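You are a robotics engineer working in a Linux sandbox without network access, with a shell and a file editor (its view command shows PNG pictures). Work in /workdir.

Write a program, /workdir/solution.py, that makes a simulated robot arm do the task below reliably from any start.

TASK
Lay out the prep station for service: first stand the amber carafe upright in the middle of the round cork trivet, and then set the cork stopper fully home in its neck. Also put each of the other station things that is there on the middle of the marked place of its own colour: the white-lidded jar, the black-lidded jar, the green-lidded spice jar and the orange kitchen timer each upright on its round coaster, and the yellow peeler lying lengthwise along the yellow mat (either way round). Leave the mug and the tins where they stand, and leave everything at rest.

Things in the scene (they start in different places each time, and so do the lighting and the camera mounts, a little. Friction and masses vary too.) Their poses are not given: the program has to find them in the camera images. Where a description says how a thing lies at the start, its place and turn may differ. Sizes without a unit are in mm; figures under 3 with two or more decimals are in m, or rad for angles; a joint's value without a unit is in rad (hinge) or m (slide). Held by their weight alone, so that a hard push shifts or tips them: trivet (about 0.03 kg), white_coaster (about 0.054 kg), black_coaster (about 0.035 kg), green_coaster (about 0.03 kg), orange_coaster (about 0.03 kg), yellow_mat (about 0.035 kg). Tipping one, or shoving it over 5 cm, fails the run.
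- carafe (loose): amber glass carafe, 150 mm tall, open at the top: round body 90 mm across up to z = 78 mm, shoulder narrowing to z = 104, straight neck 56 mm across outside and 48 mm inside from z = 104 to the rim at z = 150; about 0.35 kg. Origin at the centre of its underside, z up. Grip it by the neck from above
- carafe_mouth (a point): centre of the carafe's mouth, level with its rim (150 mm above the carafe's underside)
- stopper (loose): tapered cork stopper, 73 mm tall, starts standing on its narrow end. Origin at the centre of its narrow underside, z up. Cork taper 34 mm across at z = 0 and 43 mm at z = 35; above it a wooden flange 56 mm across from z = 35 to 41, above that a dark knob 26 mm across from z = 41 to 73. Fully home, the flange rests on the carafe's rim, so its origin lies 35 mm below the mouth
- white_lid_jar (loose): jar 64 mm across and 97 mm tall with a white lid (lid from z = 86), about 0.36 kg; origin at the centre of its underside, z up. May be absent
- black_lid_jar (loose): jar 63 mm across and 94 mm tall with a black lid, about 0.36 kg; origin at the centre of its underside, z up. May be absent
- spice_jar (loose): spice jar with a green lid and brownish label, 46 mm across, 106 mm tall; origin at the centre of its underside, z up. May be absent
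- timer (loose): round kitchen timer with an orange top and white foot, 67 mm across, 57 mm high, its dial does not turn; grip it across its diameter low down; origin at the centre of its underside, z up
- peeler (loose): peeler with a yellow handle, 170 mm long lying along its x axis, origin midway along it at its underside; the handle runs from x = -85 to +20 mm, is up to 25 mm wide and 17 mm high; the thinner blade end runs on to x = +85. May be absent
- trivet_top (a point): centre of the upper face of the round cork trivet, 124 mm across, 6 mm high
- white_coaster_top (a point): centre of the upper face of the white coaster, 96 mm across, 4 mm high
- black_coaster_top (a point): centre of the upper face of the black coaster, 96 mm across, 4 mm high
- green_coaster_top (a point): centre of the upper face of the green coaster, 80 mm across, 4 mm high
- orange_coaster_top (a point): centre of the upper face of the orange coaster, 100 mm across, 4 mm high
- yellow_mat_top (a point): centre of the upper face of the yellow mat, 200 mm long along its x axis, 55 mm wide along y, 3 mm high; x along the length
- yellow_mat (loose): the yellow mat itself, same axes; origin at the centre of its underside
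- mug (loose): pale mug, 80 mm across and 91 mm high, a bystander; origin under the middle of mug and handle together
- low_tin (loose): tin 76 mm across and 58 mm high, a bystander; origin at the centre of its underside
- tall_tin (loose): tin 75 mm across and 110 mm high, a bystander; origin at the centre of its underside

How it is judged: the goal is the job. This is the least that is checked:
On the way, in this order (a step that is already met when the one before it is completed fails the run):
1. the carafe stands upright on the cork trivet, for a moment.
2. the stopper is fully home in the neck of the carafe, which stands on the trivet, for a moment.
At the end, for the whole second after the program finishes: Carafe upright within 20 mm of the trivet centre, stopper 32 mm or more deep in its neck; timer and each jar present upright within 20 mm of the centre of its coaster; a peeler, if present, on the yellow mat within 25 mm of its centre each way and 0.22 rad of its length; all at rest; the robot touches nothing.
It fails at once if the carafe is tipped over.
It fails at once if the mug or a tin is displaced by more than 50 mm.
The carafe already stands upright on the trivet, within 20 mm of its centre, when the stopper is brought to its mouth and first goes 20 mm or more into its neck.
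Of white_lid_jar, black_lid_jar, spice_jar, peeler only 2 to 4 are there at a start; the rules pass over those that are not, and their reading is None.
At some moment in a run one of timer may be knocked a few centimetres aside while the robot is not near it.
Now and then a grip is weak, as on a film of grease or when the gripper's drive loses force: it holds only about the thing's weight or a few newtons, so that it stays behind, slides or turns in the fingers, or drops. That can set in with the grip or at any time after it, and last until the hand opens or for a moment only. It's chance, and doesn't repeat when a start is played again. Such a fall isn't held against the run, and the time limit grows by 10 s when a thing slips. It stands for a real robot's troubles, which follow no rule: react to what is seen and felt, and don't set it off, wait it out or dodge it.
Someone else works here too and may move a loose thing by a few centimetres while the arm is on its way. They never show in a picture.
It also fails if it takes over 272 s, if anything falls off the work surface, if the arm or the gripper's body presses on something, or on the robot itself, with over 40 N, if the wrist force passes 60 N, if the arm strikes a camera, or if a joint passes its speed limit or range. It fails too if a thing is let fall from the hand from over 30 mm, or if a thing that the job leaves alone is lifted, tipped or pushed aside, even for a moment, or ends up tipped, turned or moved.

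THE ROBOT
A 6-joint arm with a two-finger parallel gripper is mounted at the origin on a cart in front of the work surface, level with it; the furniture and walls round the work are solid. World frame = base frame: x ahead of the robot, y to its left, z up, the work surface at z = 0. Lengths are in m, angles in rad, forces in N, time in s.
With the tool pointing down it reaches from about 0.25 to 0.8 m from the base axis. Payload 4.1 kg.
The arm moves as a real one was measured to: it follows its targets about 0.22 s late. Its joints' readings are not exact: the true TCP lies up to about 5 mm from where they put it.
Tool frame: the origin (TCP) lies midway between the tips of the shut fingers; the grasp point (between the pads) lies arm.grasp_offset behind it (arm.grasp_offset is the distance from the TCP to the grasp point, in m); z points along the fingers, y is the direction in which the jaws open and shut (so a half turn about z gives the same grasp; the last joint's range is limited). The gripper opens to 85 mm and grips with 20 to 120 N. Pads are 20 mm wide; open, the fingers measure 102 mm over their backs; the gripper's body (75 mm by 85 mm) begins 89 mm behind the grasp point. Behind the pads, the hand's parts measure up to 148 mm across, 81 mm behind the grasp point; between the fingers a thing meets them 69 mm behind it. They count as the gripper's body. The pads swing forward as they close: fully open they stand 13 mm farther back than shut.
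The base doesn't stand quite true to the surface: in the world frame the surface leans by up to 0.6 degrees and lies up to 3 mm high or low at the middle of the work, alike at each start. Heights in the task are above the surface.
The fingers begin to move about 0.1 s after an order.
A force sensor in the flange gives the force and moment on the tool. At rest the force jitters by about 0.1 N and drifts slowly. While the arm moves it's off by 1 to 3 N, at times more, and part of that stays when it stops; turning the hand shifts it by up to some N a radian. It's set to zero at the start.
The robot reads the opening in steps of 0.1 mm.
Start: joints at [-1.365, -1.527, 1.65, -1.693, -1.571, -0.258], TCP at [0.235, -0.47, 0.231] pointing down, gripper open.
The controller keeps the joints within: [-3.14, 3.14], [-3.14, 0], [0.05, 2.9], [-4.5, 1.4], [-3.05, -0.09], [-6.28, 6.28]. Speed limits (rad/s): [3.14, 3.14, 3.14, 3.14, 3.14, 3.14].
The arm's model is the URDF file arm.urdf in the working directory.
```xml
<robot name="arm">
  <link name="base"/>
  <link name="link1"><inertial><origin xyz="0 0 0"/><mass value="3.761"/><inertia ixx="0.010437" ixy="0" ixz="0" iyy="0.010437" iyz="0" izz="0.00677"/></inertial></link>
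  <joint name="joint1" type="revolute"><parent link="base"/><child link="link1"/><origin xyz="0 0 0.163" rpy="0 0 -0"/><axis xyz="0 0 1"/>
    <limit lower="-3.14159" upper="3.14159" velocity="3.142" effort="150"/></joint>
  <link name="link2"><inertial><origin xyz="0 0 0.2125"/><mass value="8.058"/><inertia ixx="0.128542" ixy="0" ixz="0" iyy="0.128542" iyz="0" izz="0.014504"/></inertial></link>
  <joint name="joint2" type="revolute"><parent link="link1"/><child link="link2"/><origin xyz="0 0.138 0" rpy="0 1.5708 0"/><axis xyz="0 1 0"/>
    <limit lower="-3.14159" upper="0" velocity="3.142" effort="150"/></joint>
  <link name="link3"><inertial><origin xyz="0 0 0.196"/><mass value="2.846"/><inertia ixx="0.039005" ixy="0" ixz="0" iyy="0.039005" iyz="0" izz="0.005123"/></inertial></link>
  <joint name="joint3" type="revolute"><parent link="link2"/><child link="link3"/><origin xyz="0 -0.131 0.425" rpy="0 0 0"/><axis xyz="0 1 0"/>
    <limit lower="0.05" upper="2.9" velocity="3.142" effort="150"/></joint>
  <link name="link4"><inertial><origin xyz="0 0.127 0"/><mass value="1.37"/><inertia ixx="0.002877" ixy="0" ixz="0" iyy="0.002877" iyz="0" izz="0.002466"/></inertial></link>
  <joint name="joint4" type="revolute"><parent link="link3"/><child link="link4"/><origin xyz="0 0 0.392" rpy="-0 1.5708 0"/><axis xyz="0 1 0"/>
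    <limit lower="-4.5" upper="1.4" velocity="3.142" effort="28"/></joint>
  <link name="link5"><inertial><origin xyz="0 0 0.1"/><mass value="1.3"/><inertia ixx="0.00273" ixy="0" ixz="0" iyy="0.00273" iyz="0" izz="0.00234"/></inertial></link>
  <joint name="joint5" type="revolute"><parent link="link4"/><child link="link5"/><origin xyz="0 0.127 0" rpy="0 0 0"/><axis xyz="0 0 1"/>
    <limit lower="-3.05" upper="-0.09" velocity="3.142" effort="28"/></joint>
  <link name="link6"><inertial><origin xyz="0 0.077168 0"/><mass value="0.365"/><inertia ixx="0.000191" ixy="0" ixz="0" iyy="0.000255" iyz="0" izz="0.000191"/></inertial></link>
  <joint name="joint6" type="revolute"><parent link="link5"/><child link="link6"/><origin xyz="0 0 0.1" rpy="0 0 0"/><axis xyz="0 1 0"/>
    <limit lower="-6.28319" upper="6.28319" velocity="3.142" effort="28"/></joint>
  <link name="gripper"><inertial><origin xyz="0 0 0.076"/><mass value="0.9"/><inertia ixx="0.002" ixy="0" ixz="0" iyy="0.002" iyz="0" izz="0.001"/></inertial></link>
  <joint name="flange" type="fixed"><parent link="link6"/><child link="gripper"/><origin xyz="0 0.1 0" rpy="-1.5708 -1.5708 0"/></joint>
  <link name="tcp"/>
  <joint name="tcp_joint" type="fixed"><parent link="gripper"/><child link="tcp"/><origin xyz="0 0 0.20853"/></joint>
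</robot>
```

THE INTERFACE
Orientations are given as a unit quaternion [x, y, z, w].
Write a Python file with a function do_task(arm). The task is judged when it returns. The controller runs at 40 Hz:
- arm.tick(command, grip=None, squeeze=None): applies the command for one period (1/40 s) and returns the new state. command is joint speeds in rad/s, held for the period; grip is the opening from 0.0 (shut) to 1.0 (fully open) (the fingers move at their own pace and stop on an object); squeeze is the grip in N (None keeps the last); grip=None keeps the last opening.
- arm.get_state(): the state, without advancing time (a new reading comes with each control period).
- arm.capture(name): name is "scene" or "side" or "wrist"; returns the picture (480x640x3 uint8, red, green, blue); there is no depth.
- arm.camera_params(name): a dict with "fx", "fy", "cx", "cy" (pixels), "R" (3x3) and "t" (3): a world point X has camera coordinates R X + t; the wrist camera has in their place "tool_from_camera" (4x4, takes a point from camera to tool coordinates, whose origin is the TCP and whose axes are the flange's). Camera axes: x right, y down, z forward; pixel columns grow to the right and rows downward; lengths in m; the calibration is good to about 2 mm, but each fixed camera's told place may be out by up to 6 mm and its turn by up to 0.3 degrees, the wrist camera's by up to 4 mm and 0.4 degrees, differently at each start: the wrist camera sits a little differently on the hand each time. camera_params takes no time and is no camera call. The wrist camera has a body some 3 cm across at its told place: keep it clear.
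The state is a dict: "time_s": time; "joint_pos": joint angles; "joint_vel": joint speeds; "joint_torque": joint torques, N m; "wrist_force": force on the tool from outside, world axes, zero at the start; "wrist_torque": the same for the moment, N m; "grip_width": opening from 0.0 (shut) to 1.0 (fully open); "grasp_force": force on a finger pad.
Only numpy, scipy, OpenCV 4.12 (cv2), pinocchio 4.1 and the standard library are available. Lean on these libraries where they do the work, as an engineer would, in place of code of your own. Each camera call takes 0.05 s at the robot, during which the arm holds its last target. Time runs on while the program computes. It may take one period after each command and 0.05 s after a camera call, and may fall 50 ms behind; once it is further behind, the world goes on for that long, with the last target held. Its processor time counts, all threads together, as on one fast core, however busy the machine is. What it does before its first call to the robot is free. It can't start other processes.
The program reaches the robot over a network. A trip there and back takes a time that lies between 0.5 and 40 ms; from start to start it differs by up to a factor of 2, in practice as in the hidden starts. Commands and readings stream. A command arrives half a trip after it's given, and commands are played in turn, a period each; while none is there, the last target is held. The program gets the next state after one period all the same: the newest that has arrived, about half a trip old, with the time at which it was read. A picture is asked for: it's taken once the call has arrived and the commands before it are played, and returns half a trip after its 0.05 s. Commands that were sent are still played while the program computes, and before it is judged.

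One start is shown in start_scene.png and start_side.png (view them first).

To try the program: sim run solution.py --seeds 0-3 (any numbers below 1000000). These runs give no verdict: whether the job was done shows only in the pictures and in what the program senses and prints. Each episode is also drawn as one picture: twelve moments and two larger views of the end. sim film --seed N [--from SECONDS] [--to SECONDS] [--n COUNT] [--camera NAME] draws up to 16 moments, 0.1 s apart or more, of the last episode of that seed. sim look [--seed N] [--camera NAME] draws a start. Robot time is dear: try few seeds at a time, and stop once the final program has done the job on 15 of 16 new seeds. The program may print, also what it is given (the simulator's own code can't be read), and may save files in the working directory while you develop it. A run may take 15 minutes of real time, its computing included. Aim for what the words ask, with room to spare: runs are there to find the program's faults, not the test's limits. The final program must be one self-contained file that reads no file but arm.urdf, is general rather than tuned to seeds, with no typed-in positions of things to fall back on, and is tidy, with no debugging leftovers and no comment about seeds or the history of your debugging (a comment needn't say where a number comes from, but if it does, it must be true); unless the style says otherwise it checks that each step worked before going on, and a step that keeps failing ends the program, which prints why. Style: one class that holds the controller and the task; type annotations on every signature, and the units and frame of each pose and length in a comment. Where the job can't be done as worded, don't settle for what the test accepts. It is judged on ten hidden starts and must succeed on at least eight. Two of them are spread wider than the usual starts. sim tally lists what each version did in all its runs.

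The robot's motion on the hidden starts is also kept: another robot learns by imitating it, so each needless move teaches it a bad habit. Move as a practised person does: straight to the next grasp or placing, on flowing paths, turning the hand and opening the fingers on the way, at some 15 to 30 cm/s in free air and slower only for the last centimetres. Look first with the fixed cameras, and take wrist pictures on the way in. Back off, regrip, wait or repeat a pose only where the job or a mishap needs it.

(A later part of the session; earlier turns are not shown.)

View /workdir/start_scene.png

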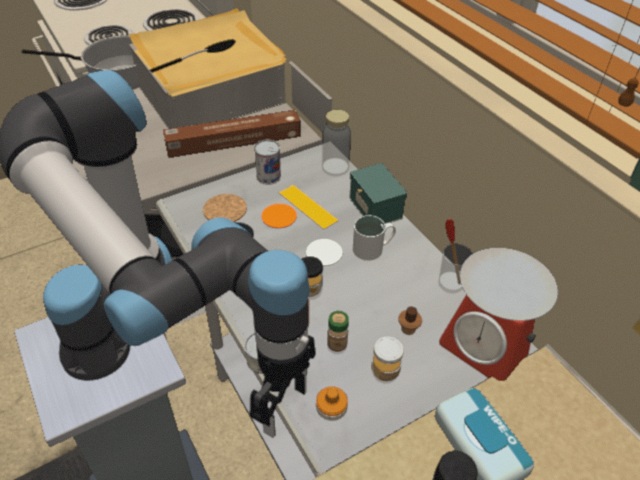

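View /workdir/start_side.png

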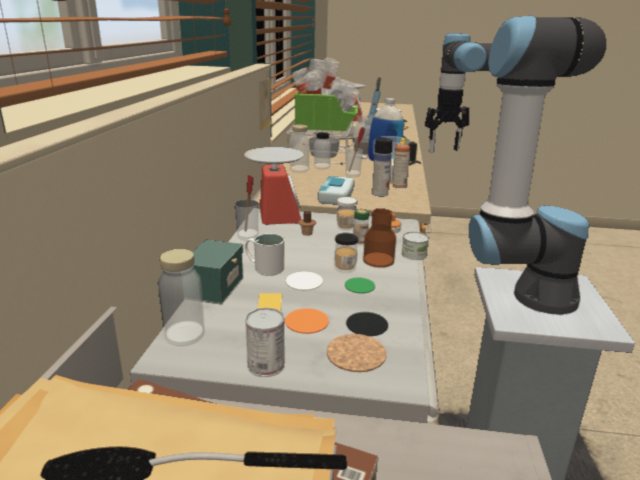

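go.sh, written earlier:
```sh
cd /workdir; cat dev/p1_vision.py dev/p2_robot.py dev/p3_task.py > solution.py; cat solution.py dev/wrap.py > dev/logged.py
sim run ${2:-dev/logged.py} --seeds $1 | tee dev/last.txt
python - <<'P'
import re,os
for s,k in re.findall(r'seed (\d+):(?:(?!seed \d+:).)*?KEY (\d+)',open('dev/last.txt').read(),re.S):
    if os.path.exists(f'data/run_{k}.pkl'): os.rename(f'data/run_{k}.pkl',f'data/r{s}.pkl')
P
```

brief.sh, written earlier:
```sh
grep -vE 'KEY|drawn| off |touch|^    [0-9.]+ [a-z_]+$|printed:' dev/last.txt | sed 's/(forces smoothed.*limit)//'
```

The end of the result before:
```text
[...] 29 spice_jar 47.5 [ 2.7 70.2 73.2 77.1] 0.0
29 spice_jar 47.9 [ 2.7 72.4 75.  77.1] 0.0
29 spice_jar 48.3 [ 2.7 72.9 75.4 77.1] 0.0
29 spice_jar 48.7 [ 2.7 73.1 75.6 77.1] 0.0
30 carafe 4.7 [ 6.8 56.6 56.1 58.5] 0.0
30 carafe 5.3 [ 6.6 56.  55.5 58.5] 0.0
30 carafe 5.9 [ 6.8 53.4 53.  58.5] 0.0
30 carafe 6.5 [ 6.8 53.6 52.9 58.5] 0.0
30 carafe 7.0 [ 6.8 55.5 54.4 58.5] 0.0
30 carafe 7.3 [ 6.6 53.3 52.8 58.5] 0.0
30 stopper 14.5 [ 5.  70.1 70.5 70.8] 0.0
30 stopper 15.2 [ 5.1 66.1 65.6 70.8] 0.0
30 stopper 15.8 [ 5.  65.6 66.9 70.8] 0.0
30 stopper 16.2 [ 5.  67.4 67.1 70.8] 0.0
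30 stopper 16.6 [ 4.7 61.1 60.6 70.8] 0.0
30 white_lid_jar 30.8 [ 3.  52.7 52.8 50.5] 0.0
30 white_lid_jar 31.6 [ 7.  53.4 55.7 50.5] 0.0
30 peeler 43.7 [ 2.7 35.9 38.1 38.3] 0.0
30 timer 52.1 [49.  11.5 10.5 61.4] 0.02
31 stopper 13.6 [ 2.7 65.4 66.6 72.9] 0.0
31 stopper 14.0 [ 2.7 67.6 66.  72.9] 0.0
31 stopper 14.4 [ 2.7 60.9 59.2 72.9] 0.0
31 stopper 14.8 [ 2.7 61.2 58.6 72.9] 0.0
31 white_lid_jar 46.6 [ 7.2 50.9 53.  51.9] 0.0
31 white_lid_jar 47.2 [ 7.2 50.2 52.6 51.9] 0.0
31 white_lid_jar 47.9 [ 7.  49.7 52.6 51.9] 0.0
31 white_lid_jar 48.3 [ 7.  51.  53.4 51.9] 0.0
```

```bash
cd /workdir && cat dev/p3_task.py
```

```bash
cd /workdir && cat dev/p2_robot.py; cat dev/go.sh dev/wrap.py dev/brief.sh
```

```bash
cd /workdir && cat dev/p1_vision.py
```

```text


# ---------------------------------------------------------------------------- the robot at work
class PrepStation:
    """The arm's controller and the task.

    The hand follows the smoothed trail of a point, the carrot, that runs along a route of hand poses.
    The route may be changed on the way, and pictures are worked through in slices between commands.
    """

    def __init__(self, arm: Any) -> None:
        self.arm = arm
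        self.model = pin.buildModelFromUrdf("arm.urdf")
        self.data = self.model.createData()
        self.tcp = self.model.getFrameId("tcp")
        self.state = arm.get_state()
        self.joints = np.array(self.state["joint_pos"])         # joint targets, rad
        self.pushes = deque([self.state["wrist_force"][2]], maxlen=12)  # latest upward forces, N
        self.carrot = np.zeros(5)                               # hand pose
        self.carrot = self.hand()
        self.trail = deque([self.carrot] * len(TAPS), maxlen=len(TAPS))
        self.route: deque[tuple[Array, float]] = deque()        # hand pose, speed towards it in m/s
        self.opening = FULL_OPENING                             # as ordered, m
        self.mount = np.zeros(3)                                # wrist camera's mount error, m, tool frame
        self.aim = {"scene": np.zeros(2), "side": np.zeros(2)}  # fixed cameras' errors, pixels
        self.poses: dict[str, Array] = {}                       # of the things found, world
        self.exact: set[str] = set()                            # things whose pose comes from close by
        self.lying: set[str] = set()                            # things that have fallen over
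        self.present: set[str] = set()                          # things that are surely in this scene
        self.load: str | None = None                            # the thing in the hand
        self.load_pose = np.zeros(4)                            # its pose, level frame, when the hand's
        self.load_lean = 0.0                                    # lean is this, rad
        self.load_width = 0.0                                   # the opening at which it is held, m
        self.load_mark: Sighting | None = None                  # how it looked when gripped, level frame
        self.slide = 0.0                                        # how far it has slid down since, m
        self.doubt = 0.0                                        # how much farther it may have slid, m
        self.survey_job: Iterator[bool] | None = None           # picture work that is under way
        self.glance_job: Iterator[bool] | None = None

    # ------------------------------------------------------------------ motion
    def tool_frame(self, joints: Array) -> Array:
        """The tool's 4x4 pose (m, world) at the given joint angles (rad)."""
        pin.framesForwardKinematics(self.model, self.data, joints)
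        return self.data.oMf[self.tcp].homogeneous.copy()

    def hand(self) -> Array:
        """The measured hand pose."""
        frame = self.tool_frame(self.state["joint_pos"])
        yaw = self.carrot[3] + wrap(np.arctan2(frame[0, 1], -frame[1, 1]) - self.carrot[3])
        return np.r_[frame[:3, 3], yaw, np.arctan2(-frame[2, 0], -frame[2, 2])]

    def width(self) -> float:
        """The measured opening, m."""
        return self.state["grip_width"] * FULL_OPENING

    def solve(self, pose: Array) -> Array:
        """The joint angles (rad) next to the present targets that give a hand pose."""
        joints, axes = self.joints.copy(), tool_axes(pose[3], pose[4])
        for _ in range(3):
            frame = self.tool_frame(joints)
            error = np.r_[pose[:3] - frame[:3, 3], pin.log3(axes @ frame[:3, :3].T)]
            jacobian = pin.computeFrameJacobian(self.model, self.data, joints, self.tcp, pin.LOCAL_WORLD_ALIGNED)
            joints += np.linalg.solve(jacobian.T @ jacobian + 1e-5 * np.eye(6), jacobian.T @ error)
        return np.clip(joints, self.model.lowerPositionLimit + 0.02, self.model.upperPositionLimit - 0.02)

    def advance(self) -> None:
        """Move the carrot along the route by one period."""
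        left = 1 / RATE
        while self.route and left > 0:
            target, speed = self.route[0]
            step = target - self.carrot
            needed = max(np.linalg.norm(step[:3]) / speed, abs(step[3]) / TURN_RATE, abs(step[4]) / LEAN_RATE)
            self.carrot = self.route.popleft()[0] if needed <= left else self.carrot + step * left / needed
            left -= needed
        self.trail.append(self.carrot)

    def command(self, periods: int = 1) -> None:
        """Send one command that covers so many periods of the route."""
        for _ in range(periods):
            self.advance()
        speeds = (self.solve(TAPS @ np.array(self.trail)) - self.joints) * RATE
        speeds /= max(1.0, np.abs(speeds).max() / JOINT_SPEED)
        self.joints += speeds / RATE
        self.state = self.arm.tick(speeds, grip=self.opening / FULL_OPENING, squeeze=SQUEEZE)
        self.pushes.append(self.state["wrist_force"][2])

    def tick(self) -> None:
        """One control period: a command, then a slice of any picture work that is under way."""
        self.command()
        until = time.process_time() + 0.008
        while (self.glance_job or self.survey_job) and time.process_time() < until:
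            if self.glance_job:
                self.glance_job = self.glance_job if next(self.glance_job, False) else None
            else:
                self.survey_job = self.survey_job if next(self.survey_job, False) else None

    def wait(self, seconds: float) -> None:
        """Let the motion and the picture work go on for a time (s)."""
        for _ in range(round(seconds * RATE)):
            self.tick()

    def stop_at(self, pose: Array) -> None:
        """Drop the route and hold a hand pose close to the present one."""
        self.route.clear()
        self.carrot = pose
        self.trail.extend([pose] * len(TAPS))

    def halt(self, rise: float = 0.0) -> None:
        """Stop at once, `rise` (m) above where the hand is."""
        self.stop_at(self.hand() + (0, 0, rise, 0, 0))

    def brake(self) -> None:
        """Let the hand run out gently."""
        self.stop_at(TAPS @ np.array(self.trail))

    def push(self) -> float:
        """By how much (N) the upward force on the tool exceeds that of the last moments."""
        return self.pushes[-1] - np.median(self.pushes)

    def run_route(self, limit: float) -> bool:
        """Run the route to its end, unless a push of `limit` (N) from below stops it; whether one did."""
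        rest, deadline = np.median(self.pushes), self.state["time_s"] + MOVE_TIME
        while (self.route or np.linalg.norm(self.hand()[:3] - self.carrot[:3]) > 0.0015) and not self.slipped():
            self.tick()
            if self.pushes[-1] - rest > limit:
                self.halt(0.0003)
                return True
            if self.state["time_s"] > deadline:
                raise RuntimeError("the arm does not get to where it is sent")
        return False

    # ------------------------------------------------------------------ room
    def shape(self, name: str) -> Shape:
        """A thing's shape as it now stands or lies."""
        return LYING[name] if name in self.lying else SHAPES[name]

    def obstacles(self, without: tuple[str, ...] = (), lowest: float = 0.01) -> Array:
        """Upright cylinders (x, y, radius, top, margin), m, world, for all things higher than `lowest` (m)."""
        without = (*without, self.load)
        if "carafe" in without and self.in_place("stopper"):
            without = (*without, "stopper")
        rows = [np.c_[FIXTURES, np.full(len(FIXTURES), MARGIN)]]
        for name, pose in self.poses.items():
            if name not in without and SHAPES[name].height > lowest:
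                cylinders = columns(self.shape(name), pose)
                rows.append(np.c_[cylinders, np.full(len(cylinders), BYSTANDERS.get(name, MARGIN))])
        return np.vstack(rows)

    def bulk(self, opening: float) -> Array:
        """The hand at an opening (m) and the underside of its load as blobs, as for `hand_bulk`."""
        if self.load is None:
            return hand_bulk(opening)
        cylinders = columns(SHAPES[self.load], self.load_pose)
        centres = np.c_[cylinders[:, :2], np.full(len(cylinders), self.load_pose[2] - self.doubt)]
        centres = centres @ pin.rpy.rpyToMatrix(0.0, self.load_lean, 0.0)
        return np.vstack([hand_bulk(opening), np.c_[centres, cylinders[:, 2], np.zeros(len(cylinders))]])

    def plan(self, goal: Array, rise: float, descent: float, without: tuple[str, ...] = ()) -> None:
        """Route the hand up by `rise` (m), across to `descent` (m) above the hand pose `goal`, and down."""
        start, above = self.carrot + (0, 0, rise, 0, 0), goal + (0, 0, descent, 0, 0)
        path = find_path(start, above, self.bulk(self.opening), self.obstacles(without), bool(self.load))
        left = np.r_[np.cumsum(np.linalg.norm(np.diff(path[::-1, :3], axis=0), axis=1))[::-1], 0]
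        left += path[-1, 2] - above[2]
        self.route = deque([(path[0], CLIMB)])
        self.route.extend((pose, min(CRUISE, 0.14 + 1.5 * distance)) for pose, distance in zip(path[1:], left[1:]))
        self.route.extend([(above, CLIMB), (goal, LOWER if self.load else NEAR)])

    def blocked(self, without: tuple[str, ...]) -> bool:
        """Whether something, the named things apart, is now known to be in the way of the route."""
        if len(self.route) < 6:
            return False
        poses = np.array([pose for pose, _ in self.route])[1:-2]
        gap, free = clearances(self.bulk(self.opening), poses, self.obstacles(without))
        return bool(np.any((gap < 0.001) & (free < 0.008)))

    def bend(self, shift: Array) -> None:
        """Shift the route by a small change of hand pose, blended in over its next 2 cm."""
        share, last, route = 0.0, self.carrot, deque()
        for pose, speed in self.route or [(self.carrot, NEAR)]:
            length = np.linalg.norm(pose[:3] - last[:3])
            if share < 1 and length > 0.02:
                route.append((last + (pose - last) * 0.01 / length + shift, speed))
            share, last = min(1.0, share + length / 0.02), pose
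            route.append((pose + share * shift, speed))
        route[-1] = (last + shift, route[-1][1])
        self.route = route

    def way_out(self) -> float:
        """How far (m) the hand must go straight up to be clear of what is between or beside its fingers."""
        obstacles = self.obstacles()
        near = np.linalg.norm(obstacles[:, :2] - self.carrot[:2], axis=1) < obstacles[:, 2] + MARGIN
        return max(0.0, obstacles[near, 3].max(initial=0.0) + 0.022 - self.carrot[2])

    # ------------------------------------------------------------------ pictures
    def snap(self, camera: str) -> tuple[Array, Array]:
        """A picture and the joint angles (rad) when it was taken; the route runs on across the call."""
        self.command(2)
        before = self.state
        picture = self.arm.capture(camera)
        after = self.arm.get_state()
        self.command(2)
        times = [before["time_s"], after["time_s"]]
        joints = np.array([before["joint_pos"], after["joint_pos"]])
        return picture, np.array([np.interp(times[1] - SHUTTER, times, angles) for angles in joints.T])

    def wrist_matrix(self) -> Array:
        """The 3x4 matrix that takes the tool frame (m) to the wrist camera's pixels."""
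        params = self.arm.camera_params("wrist")
        placed = np.array(params["tool_from_camera"])
        placed[:3, 3] += self.mount
        return lens(params) @ np.linalg.inv(placed)[:3]

    def view(self, camera: str, picture: Array, joints: Array) -> View:
        """Make a picture that was taken at the given joint angles (rad) ready to measure in."""
        frame, robot = self.tool_frame(joints), np.zeros((480, 640), np.uint8)
        if camera == "wrist":
            frame[:3, :3] = frame[:3, :3] @ pin.rpy.rpyToMatrix(0.0, 0.0, WRIST_ROLL)
            matrix = self.wrist_matrix() @ np.linalg.inv(frame)
        else:
            params = self.arm.camera_params(camera)
            intrinsics = lens(params)
            intrinsics[:2, 2] += self.aim[camera]
            matrix = intrinsics @ np.c_[params["R"], params["t"]]
            for joint, first, last, radius in LINKS:
                ends = np.array([self.data.oMi[joint].act(np.array(end, float)) for end in (first, last)])
                depth = max(np.min(ends @ matrix[2, :3] + matrix[2, 3]), 0.2)
                cv2.line(robot, *np.rint(project(matrix, ends)).astype(int).tolist(), 2,
                         int(2 * radius * params["fx"] / depth))
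        for part in SHAPES[self.load].parts if self.load else ():
            corners = to_world(part.corners * 1.04, self.load_pose) @ tool_axes(0.0, self.load_lean)
            paint(robot, project(matrix @ frame, corners), 1)
        for corners in finger_boxes(self.width()):
            paint(robot, project(matrix @ frame, corners), 2)
        return make_view(camera, picture, matrix, cv2.dilate(robot, np.ones((5, 5))))

    def look(self, camera: str) -> View:
        """A new view from a camera."""
        return self.view(camera, *self.snap(camera))

    def backdrop(self, view: View, without: str) -> Backdrop:
        """What all known things but one should look like in a view."""
        return make_backdrop(view, [(self.shape(name), pose) for name, pose in self.poses.items()
                                    if name not in (without, self.load)])

    def resting(self, name: str, pose: Array) -> Array:
        """A thing's pose (world) with the height put right for what is under it."""
        height = surface(pose)
        for other, below in self.poses.items():
            shape = SHAPES[other]
            if shape.height < 0.01 < SHAPES[name].height:
                if np.linalg.norm(columns(shape, below)[:, :2] - pose[:2], axis=1).min() < shape.radius + 0.01:
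                    height = max(height, surface(pose) + shape.height)
            elif (name, other) == ("stopper", "carafe") and np.linalg.norm(below[:2] - pose[:2]) < 0.02:
                height = below[2] + shape.height - STOPPER_DEPTH
        return np.array([pose[0], pose[1], height, pose[3]])

    # ------------------------------------------------------------------ surveys of the whole table
    def align(self, view: View) -> Iterator[bool]:
        """Correct a fixed camera's aim, in this view too, by the things that were measured from close by."""
        errors = []
        for name in sorted(self.exact):
            if name in self.exact and name != self.load:
                known = self.poses[name]
                sighting = measure(view, self.backdrop(view, name), self.shape(name), known, 0.012)
                if merit(sighting) > 0.6 and sighting.seen > 0.8:
< truncated lines 266-490 >
...lace,)))
        return options[np.argmin(cost + strain(poses, self.carrot[3]))] + (0, 0, -self.slide, 0, 0)

    def follower(self, choose: Callable[[], Array], anchor: Callable[[], Array]) -> Callable[[bool], Array]:
        """An `aim` for `close_in`: the hand pose that `choose` gives in the frame of the pose `anchor`."""
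        relative, yaw = np.zeros(5), 0.0

        def aim(anew: bool) -> Array:
            nonlocal relative, yaw
            relative = choose() if anew else relative
            pose = hand_poses(relative, anchor())
            yaw = pose[3] if anew else yaw + wrap(pose[3] - yaw)
            return np.r_[pose[:3], yaw, pose[4]]

        return aim

    # ------------------------------------------------------------------ picking and placing
    def slipped(self) -> bool:
        """Whether the fingers have lost the load."""
        return self.load is not None and abs(self.width() - self.load_width) > 0.005

    def should_regrip(self) -> bool:
        """Whether the pads have lost most of their force while the load is just above a clear spot."""
        if self.load is None or self.state["grasp_force"] > 0.65 * SQUEEZE or self.slipped():
            return False
        hand = self.hand()
        if hand[2] + self.load_pose[2] + self.slide - surface(hand) > 0.03:
            return False
        gap, _ = clearances(self.bulk(self.width())[len(hand_bulk(0.0)):], np.array([hand, self.trail[-10]]),
                            self.obstacles())
        return bool(gap.min() > 0.002)

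    def close_in(self, watched: str, aim: Callable[[bool], Array], rise: float, hover: float, blind: float) -> bool:
        """Travel to the hand pose that `aim` gives, correcting by wrist pictures of the watched thing.

        `aim(True)` chooses the pose anew, `aim(False)` follows the thing with the last choice. The hand
        first goes up by `rise` and at the end comes straight down from `hover` above the goal (both m).
        True is returned `blind` (m) above the goal with the hand still moving, False with the hand stopped.
        """
        without, lying = (watched,) if self.load else (), watched in self.lying
        goal, risen = aim(True), self.carrot[2] + rise
        opening = self.opening if self.load else self.grip(watched).opening
        self.plan(goal, rise, hover, without)
        last_look = began = self.state["time_s"]
        seen = False
        while self.state["time_s"] < began + MOVE_TIME:
            self.tick()
            hand, now = self.hand(), self.state["time_s"]
            distance = np.linalg.norm(hand[:2] - goal[:2])
            landing = distance < 0.004 and all(pose[2] <= self.carrot[2] + 0.002 for pose, _ in self.route)
            if hand[2] > risen - 0.015:
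                self.opening, risen = opening, 0.0
            if self.push() > BUMP or (landing and hand[2] < goal[2] + blind and not (seen or self.load)):
                self.halt(0.003)
                return False
            if landing and hand[2] < goal[2] + blind:
                return True
            if self.wants_picture(watched, distance, now - last_look) if watched in self.poses else False:
                found = self.glance(watched, 0.055)
                last_look, seen = now, seen if found is None else found
            if watched not in self.poses or lying != (watched in self.lying) or self.slipped():
                break
            if (distance > 0.02 and self.should_regrip()) if self.load else (seen and self.in_place(watched)):
                break
            shift = aim(False) - goal
            size = max(np.linalg.norm(shift[:3]), 0.05 * abs(shift[3]))
            late = distance < 0.03 and self.carrot[2] < goal[2] + hover
            if size > (0.006 if late else 0.02) or shift[2] > 0.008 or self.blocked(without):
                if late:
                    self.halt()
                goal = aim(True)
                self.plan(goal, max(risen - self.carrot[2], shift[2], 0), hover, without)
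            elif size > 0.0005:
                self.bend(shift)
                goal = goal + shift
        self.brake()
        return False

    def take_hold(self, name: str, pose: Array) -> bool:
        """Shut the fingers on a thing at `pose` (world) and note how it is held; whether it is."""
        grip, rest = self.grip(name), np.median(self.pushes)
        self.opening = 0.0
        pictures = [(camera, *self.snap(camera)) for camera in self.aim]
        widths: deque[float] = deque(maxlen=3)
        for count in range(round(1.5 * RATE)):
            self.tick()
            widths.append(self.width())
            if self.pushes[-1] - rest > 14 and not self.route:  # the pads dip as they close: give way
                self.route.append((self.carrot + (0, 0, 0.0015, 0, 0), NEAR))
            if count > 0.1 * RATE and np.ptp(widths) < 0.0004:
                break
        if abs(self.width() - grip.width) > 0.006:
            print(f"The fingers closed to {self.width() * 1000:.0f} mm, so not on the {name}.")
            return False
        hand = self.hand()
        ahead = (pose[:2] - hand[:2]) @ (np.cos(hand[3]), np.sin(hand[3]))
        self.present.add(name)
        self.load, self.load_width, self.load_lean = name, self.width(), self.carrot[4]
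        self.load_pose = np.array([ahead, 0, pose[2] - hand[2], np.pi * round((pose[3] - hand[3]) / np.pi)])
        self.slide = self.doubt = 0.0
        if name not in self.lying:
            view = self.look("wrist")
            self.load_pose[0] = self.fit_load(view, self.load_pose, (0.004, 0.001, 0.0, 0.0)).pose[0]
            self.load_mark = self.fit_load(view, self.load_pose, (0.001, 0.0, 0.004, 0.0))
        self.survey_job = self.survey([self.view(*picture) for picture in pictures], self.most_wanted(grip.place))
        return True

    def let_go(self) -> None:
        """Open the fingers, and note the load as standing under the hand."""
        name, hand = self.load, self.hand()
        stoppered = name == "carafe" and self.in_place("stopper")
        self.load, self.opening = None, min(FULL_OPENING, self.load_width + RELEASE)
        self.poses[name] = self.resting(name, np.r_[to_world(self.load_pose[:3], hand), hand[3] + self.load_pose[3]])
        self.exact.add(name)
        if stoppered:
            self.poses["stopper"] = self.goal_pose("stopper")

    def pick(self, name: str) -> bool:
        """Go to a thing and grip it; whether it is in the hand."""
        top = self.shape(name).height
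        if name == "carafe" and self.in_place("stopper"):
            top += SHAPES["stopper"].height - STOPPER_DEPTH
        aim = self.follower(lambda: self.best_grasp(name)[0], lambda: self.poses[name])
        depth = top - self.grasp_options(name)[0][:, 2].min() - swing_back(self.grip(name).opening)
        if not self.close_in(name, aim, self.way_out(), depth + 0.045, depth + 0.015):
            return False
        goal, pose = aim(False), self.poses[name]
        if self.run_route(6.0):
            self.route.append((self.carrot + (0, 0, 0.003, 0, 0), NEAR))
            if self.carrot[2] > goal[2] + 0.005:
                print(f"The hand met something on its way to the {name}.")
                return False
        return self.take_hold(name, pose)

    def regrip(self, name: str) -> bool:
        """Stand the load down where the hand is and grip it afresh; whether it is in the hand again."""
        print(f"The grip on the {name} is weak: gripping it again.")
        floor = self.resting(name, np.r_[to_world(self.load_pose[:3], self.carrot), 0])[2]
        down = np.r_[self.carrot[:2], floor - self.load_pose[2] - self.slide, self.carrot[3:]]
        self.route.append((down, 0.03))
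        self.run_route(2.0 + GRIPS[name].weight)
        if self.slipped():
            return False
        self.let_go()
        self.wait(0.25)
        self.route.append((down, LOWER))
        self.run_route(6.0)
        return self.take_hold(name, self.poses[name])

    def place(self, name: str) -> bool:
        """Carry the load to its place and lower it until it stands; whether it is there, still held."""
        grip, depth = GRIPS[name], STOPPER_DEPTH * (name == "stopper")
        aim = self.follower(lambda: self.best_release(name),
                            lambda: self.goal_pose(name) + (0, 0, 0.003 + self.slide + self.doubt, 0))
        for _ in range(4):
            if grip.place not in self.poses:
                self.look_round([grip.place], ALL_CAMERAS, 0.0)
            elif self.close_in(grip.place, aim, 0.028, depth + 0.026, depth + 0.012):
                short = aim(False)
                self.route.append((short - (0, 0, 0.013 + self.doubt, 0, 0), CREEP))
                self.run_route(2.0 + 0.6 * grip.weight)
                print(name, "touch", (self.hand() - short)[:3] * 1000, self.debug)
                if self.slipped():
                    return False
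                if self.hand()[2] < short[2] + 0.004:
                    return True
                self.check_load(self.look("wrist"))
                if grip.place in self.poses and self.hand()[2] < aim(False)[2] + 0.004:
                    return True
                print(f"The {name} met something above its place.")
            elif self.slipped() or (self.should_regrip() and not self.regrip(name)):
                return False
            else:
                self.check_load(self.look("wrist"))
        raise RuntimeError(f"the {name} cannot be brought down on the {grip.place}")

    def stand_up(self, name: str) -> bool:
        """Tip the load, gripped lying, upright and lower it on a clear spot; whether it is there, still held."""
        middle, slope, _ = FALLEN[name]
        self.load_lean -= np.sign(self.load_lean) * (np.pi / 2 - slope)
        past = BITE + swing_back(self.load_width)
        self.load_pose = np.array([past * np.sin(self.load_lean), 0, past * np.cos(self.load_lean) - middle, 0])
        self.lying.discard(name)
        spots = np.clip(self.carrot[:2] + grid(np.linspace(-0.12, 0.12, 7)), TABLE_LOW + 0.06, TABLE_HIGH - 0.06)
        options = self.release_options(ALL_YAWS[::3])
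        poses = np.vstack([hand_poses(options, np.r_[spot, surface(spot), 0]) for spot in spots])
        cost = crowding(self.bulk(FULL_OPENING), poses, self.obstacles(lowest=0.0)) + strain(poses, self.carrot[3])
        goal = poses[np.argmin(cost + 3 * np.linalg.norm(poses[:, :2] - self.carrot[:2], axis=1))]
        self.plan(goal + (0, 0, 0.012, 0, 0), 0.07, 0.04)
        if not self.run_route(BUMP) and not self.slipped():
            self.route.append((goal - (0, 0, 0.015, 0, 0), CREEP))
            self.run_route(2.0 + 0.6 * GRIPS[name].weight)
        return not self.slipped()

    # ------------------------------------------------------------------ the task
    def in_place(self, name: str) -> bool:
        """Whether a thing is known to be on the middle of its place, the right way up and round."""
        if name not in self.poses or GRIPS[name].place not in self.poses or name in self.lying:
            return False
        error = self.poses[name] - self.goal_pose(name)
        turned = SHAPES[name].period and abs(wrap(error[3], np.pi)) > 0.12
        return np.linalg.norm(error[:2]) < 0.012 and not turned

    def next_thing(self) -> str | None:
        """What to move next: the carafe, the stopper, then whatever is easiest to get at and to place."""
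        todo = [name for name in GRIPS if not self.in_place(name)
                and (name in self.poses or name in self.present or name not in OPTIONAL)]
        for name in ("carafe", "stopper"):
            if name in todo:
                return name
        costs = {name: self.best_grasp(name)[1] + np.linalg.norm(self.poses[name][:2] - self.carrot[:2])
                 + ORDER_BIAS.get(name, 0) if name in self.poses else np.inf for name in todo}
        return min(costs, key=costs.get, default=None)

    def seek(self, name: str) -> None:
        """Look round from above the other half of the table, for a thing that is hidden from here."""
        print(f"The {name} is not in sight: looking for it.")
        x, y = (TABLE_LOW + TABLE_HIGH) / 2 + (-0.05, -0.22 * np.sign(self.carrot[1]))
        self.plan(np.array([x, y, 0.3, np.arctan2(y, x), 0]), self.way_out(), 0.0)
        self.run_route(BUMP)
        self.look_round(self.most_wanted(name), ALL_CAMERAS, 0.3)

    def move(self, name: str) -> None:
        """One try at bringing a thing to its place; afterwards the poses tell what came of it."""
        needed = (name, GRIPS[name].place)
        while self.survey_job and not all(thing in self.poses for thing in needed):
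            self.tick()
        missing = [thing for thing in needed if thing not in self.poses]
        if missing:
            self.seek(missing[0])
            return
        picked = self.pick(name)
        if picked and (self.stand_up(name) if name in self.lying else self.place(name)):
            self.let_go()
            self.survey_job = self.survey([self.look(camera) for camera in self.aim], self.most_wanted("timer"))
            if self.glance(name, 0.01) is False:
                self.exact.discard(name)
            print("  off", (self.poses[name] - self.goal_pose(name))[:2] * 1000)
        elif picked or not self.in_place(name):
            print(f"The {name} slipped from the fingers." if picked else f"Looking again for the {name}.")
            self.brake()
            if self.load:
                self.let_go()
            self.opening = min(FULL_OPENING, max(self.opening, self.width() + 0.01))
            self.exact.discard(name)
            self.wait(0.25)
            self.look_round([name], ALL_CAMERAS, 0.16)

    def run(self) -> None:
        """Do the task; raises RuntimeError if a step keeps failing."""
        self.mount = mount_error(self.arm.capture("wrist"), self.wrist_matrix(), self.width())
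        views = [self.look(camera) for camera in self.aim]
        list(self.survey(views, list(SHAPES)))
        list(self.survey(views, [name for name in SHAPES if name not in (*self.poses, *OPTIONAL)]))
        tries = dict.fromkeys(GRIPS, 0)
        while True:
            if self.next_thing() is None:
                self.look_round(self.most_wanted("timer"), tuple(self.aim), OVERHEAD)
                self.look_round(["timer"], tuple(self.aim), OVERHEAD)  # it is the one that may get knocked
            name = self.next_thing()
            if name is None:
                print("Everything is in its place.")
                return
            tries[name] += 1
            print(name)
            if tries[name] > TRIES:
                raise RuntimeError(f"the {name} is still not on the {GRIPS[name].place} after {TRIES} tries")
            self.move(name)


def do_task(arm: Any) -> None:
    """Lay out the prep station, or print why that could not be done."""
    try:
        PrepStation(arm).run()
    except RuntimeError as reason:
        print(f"Stopped: {reason}.")
```

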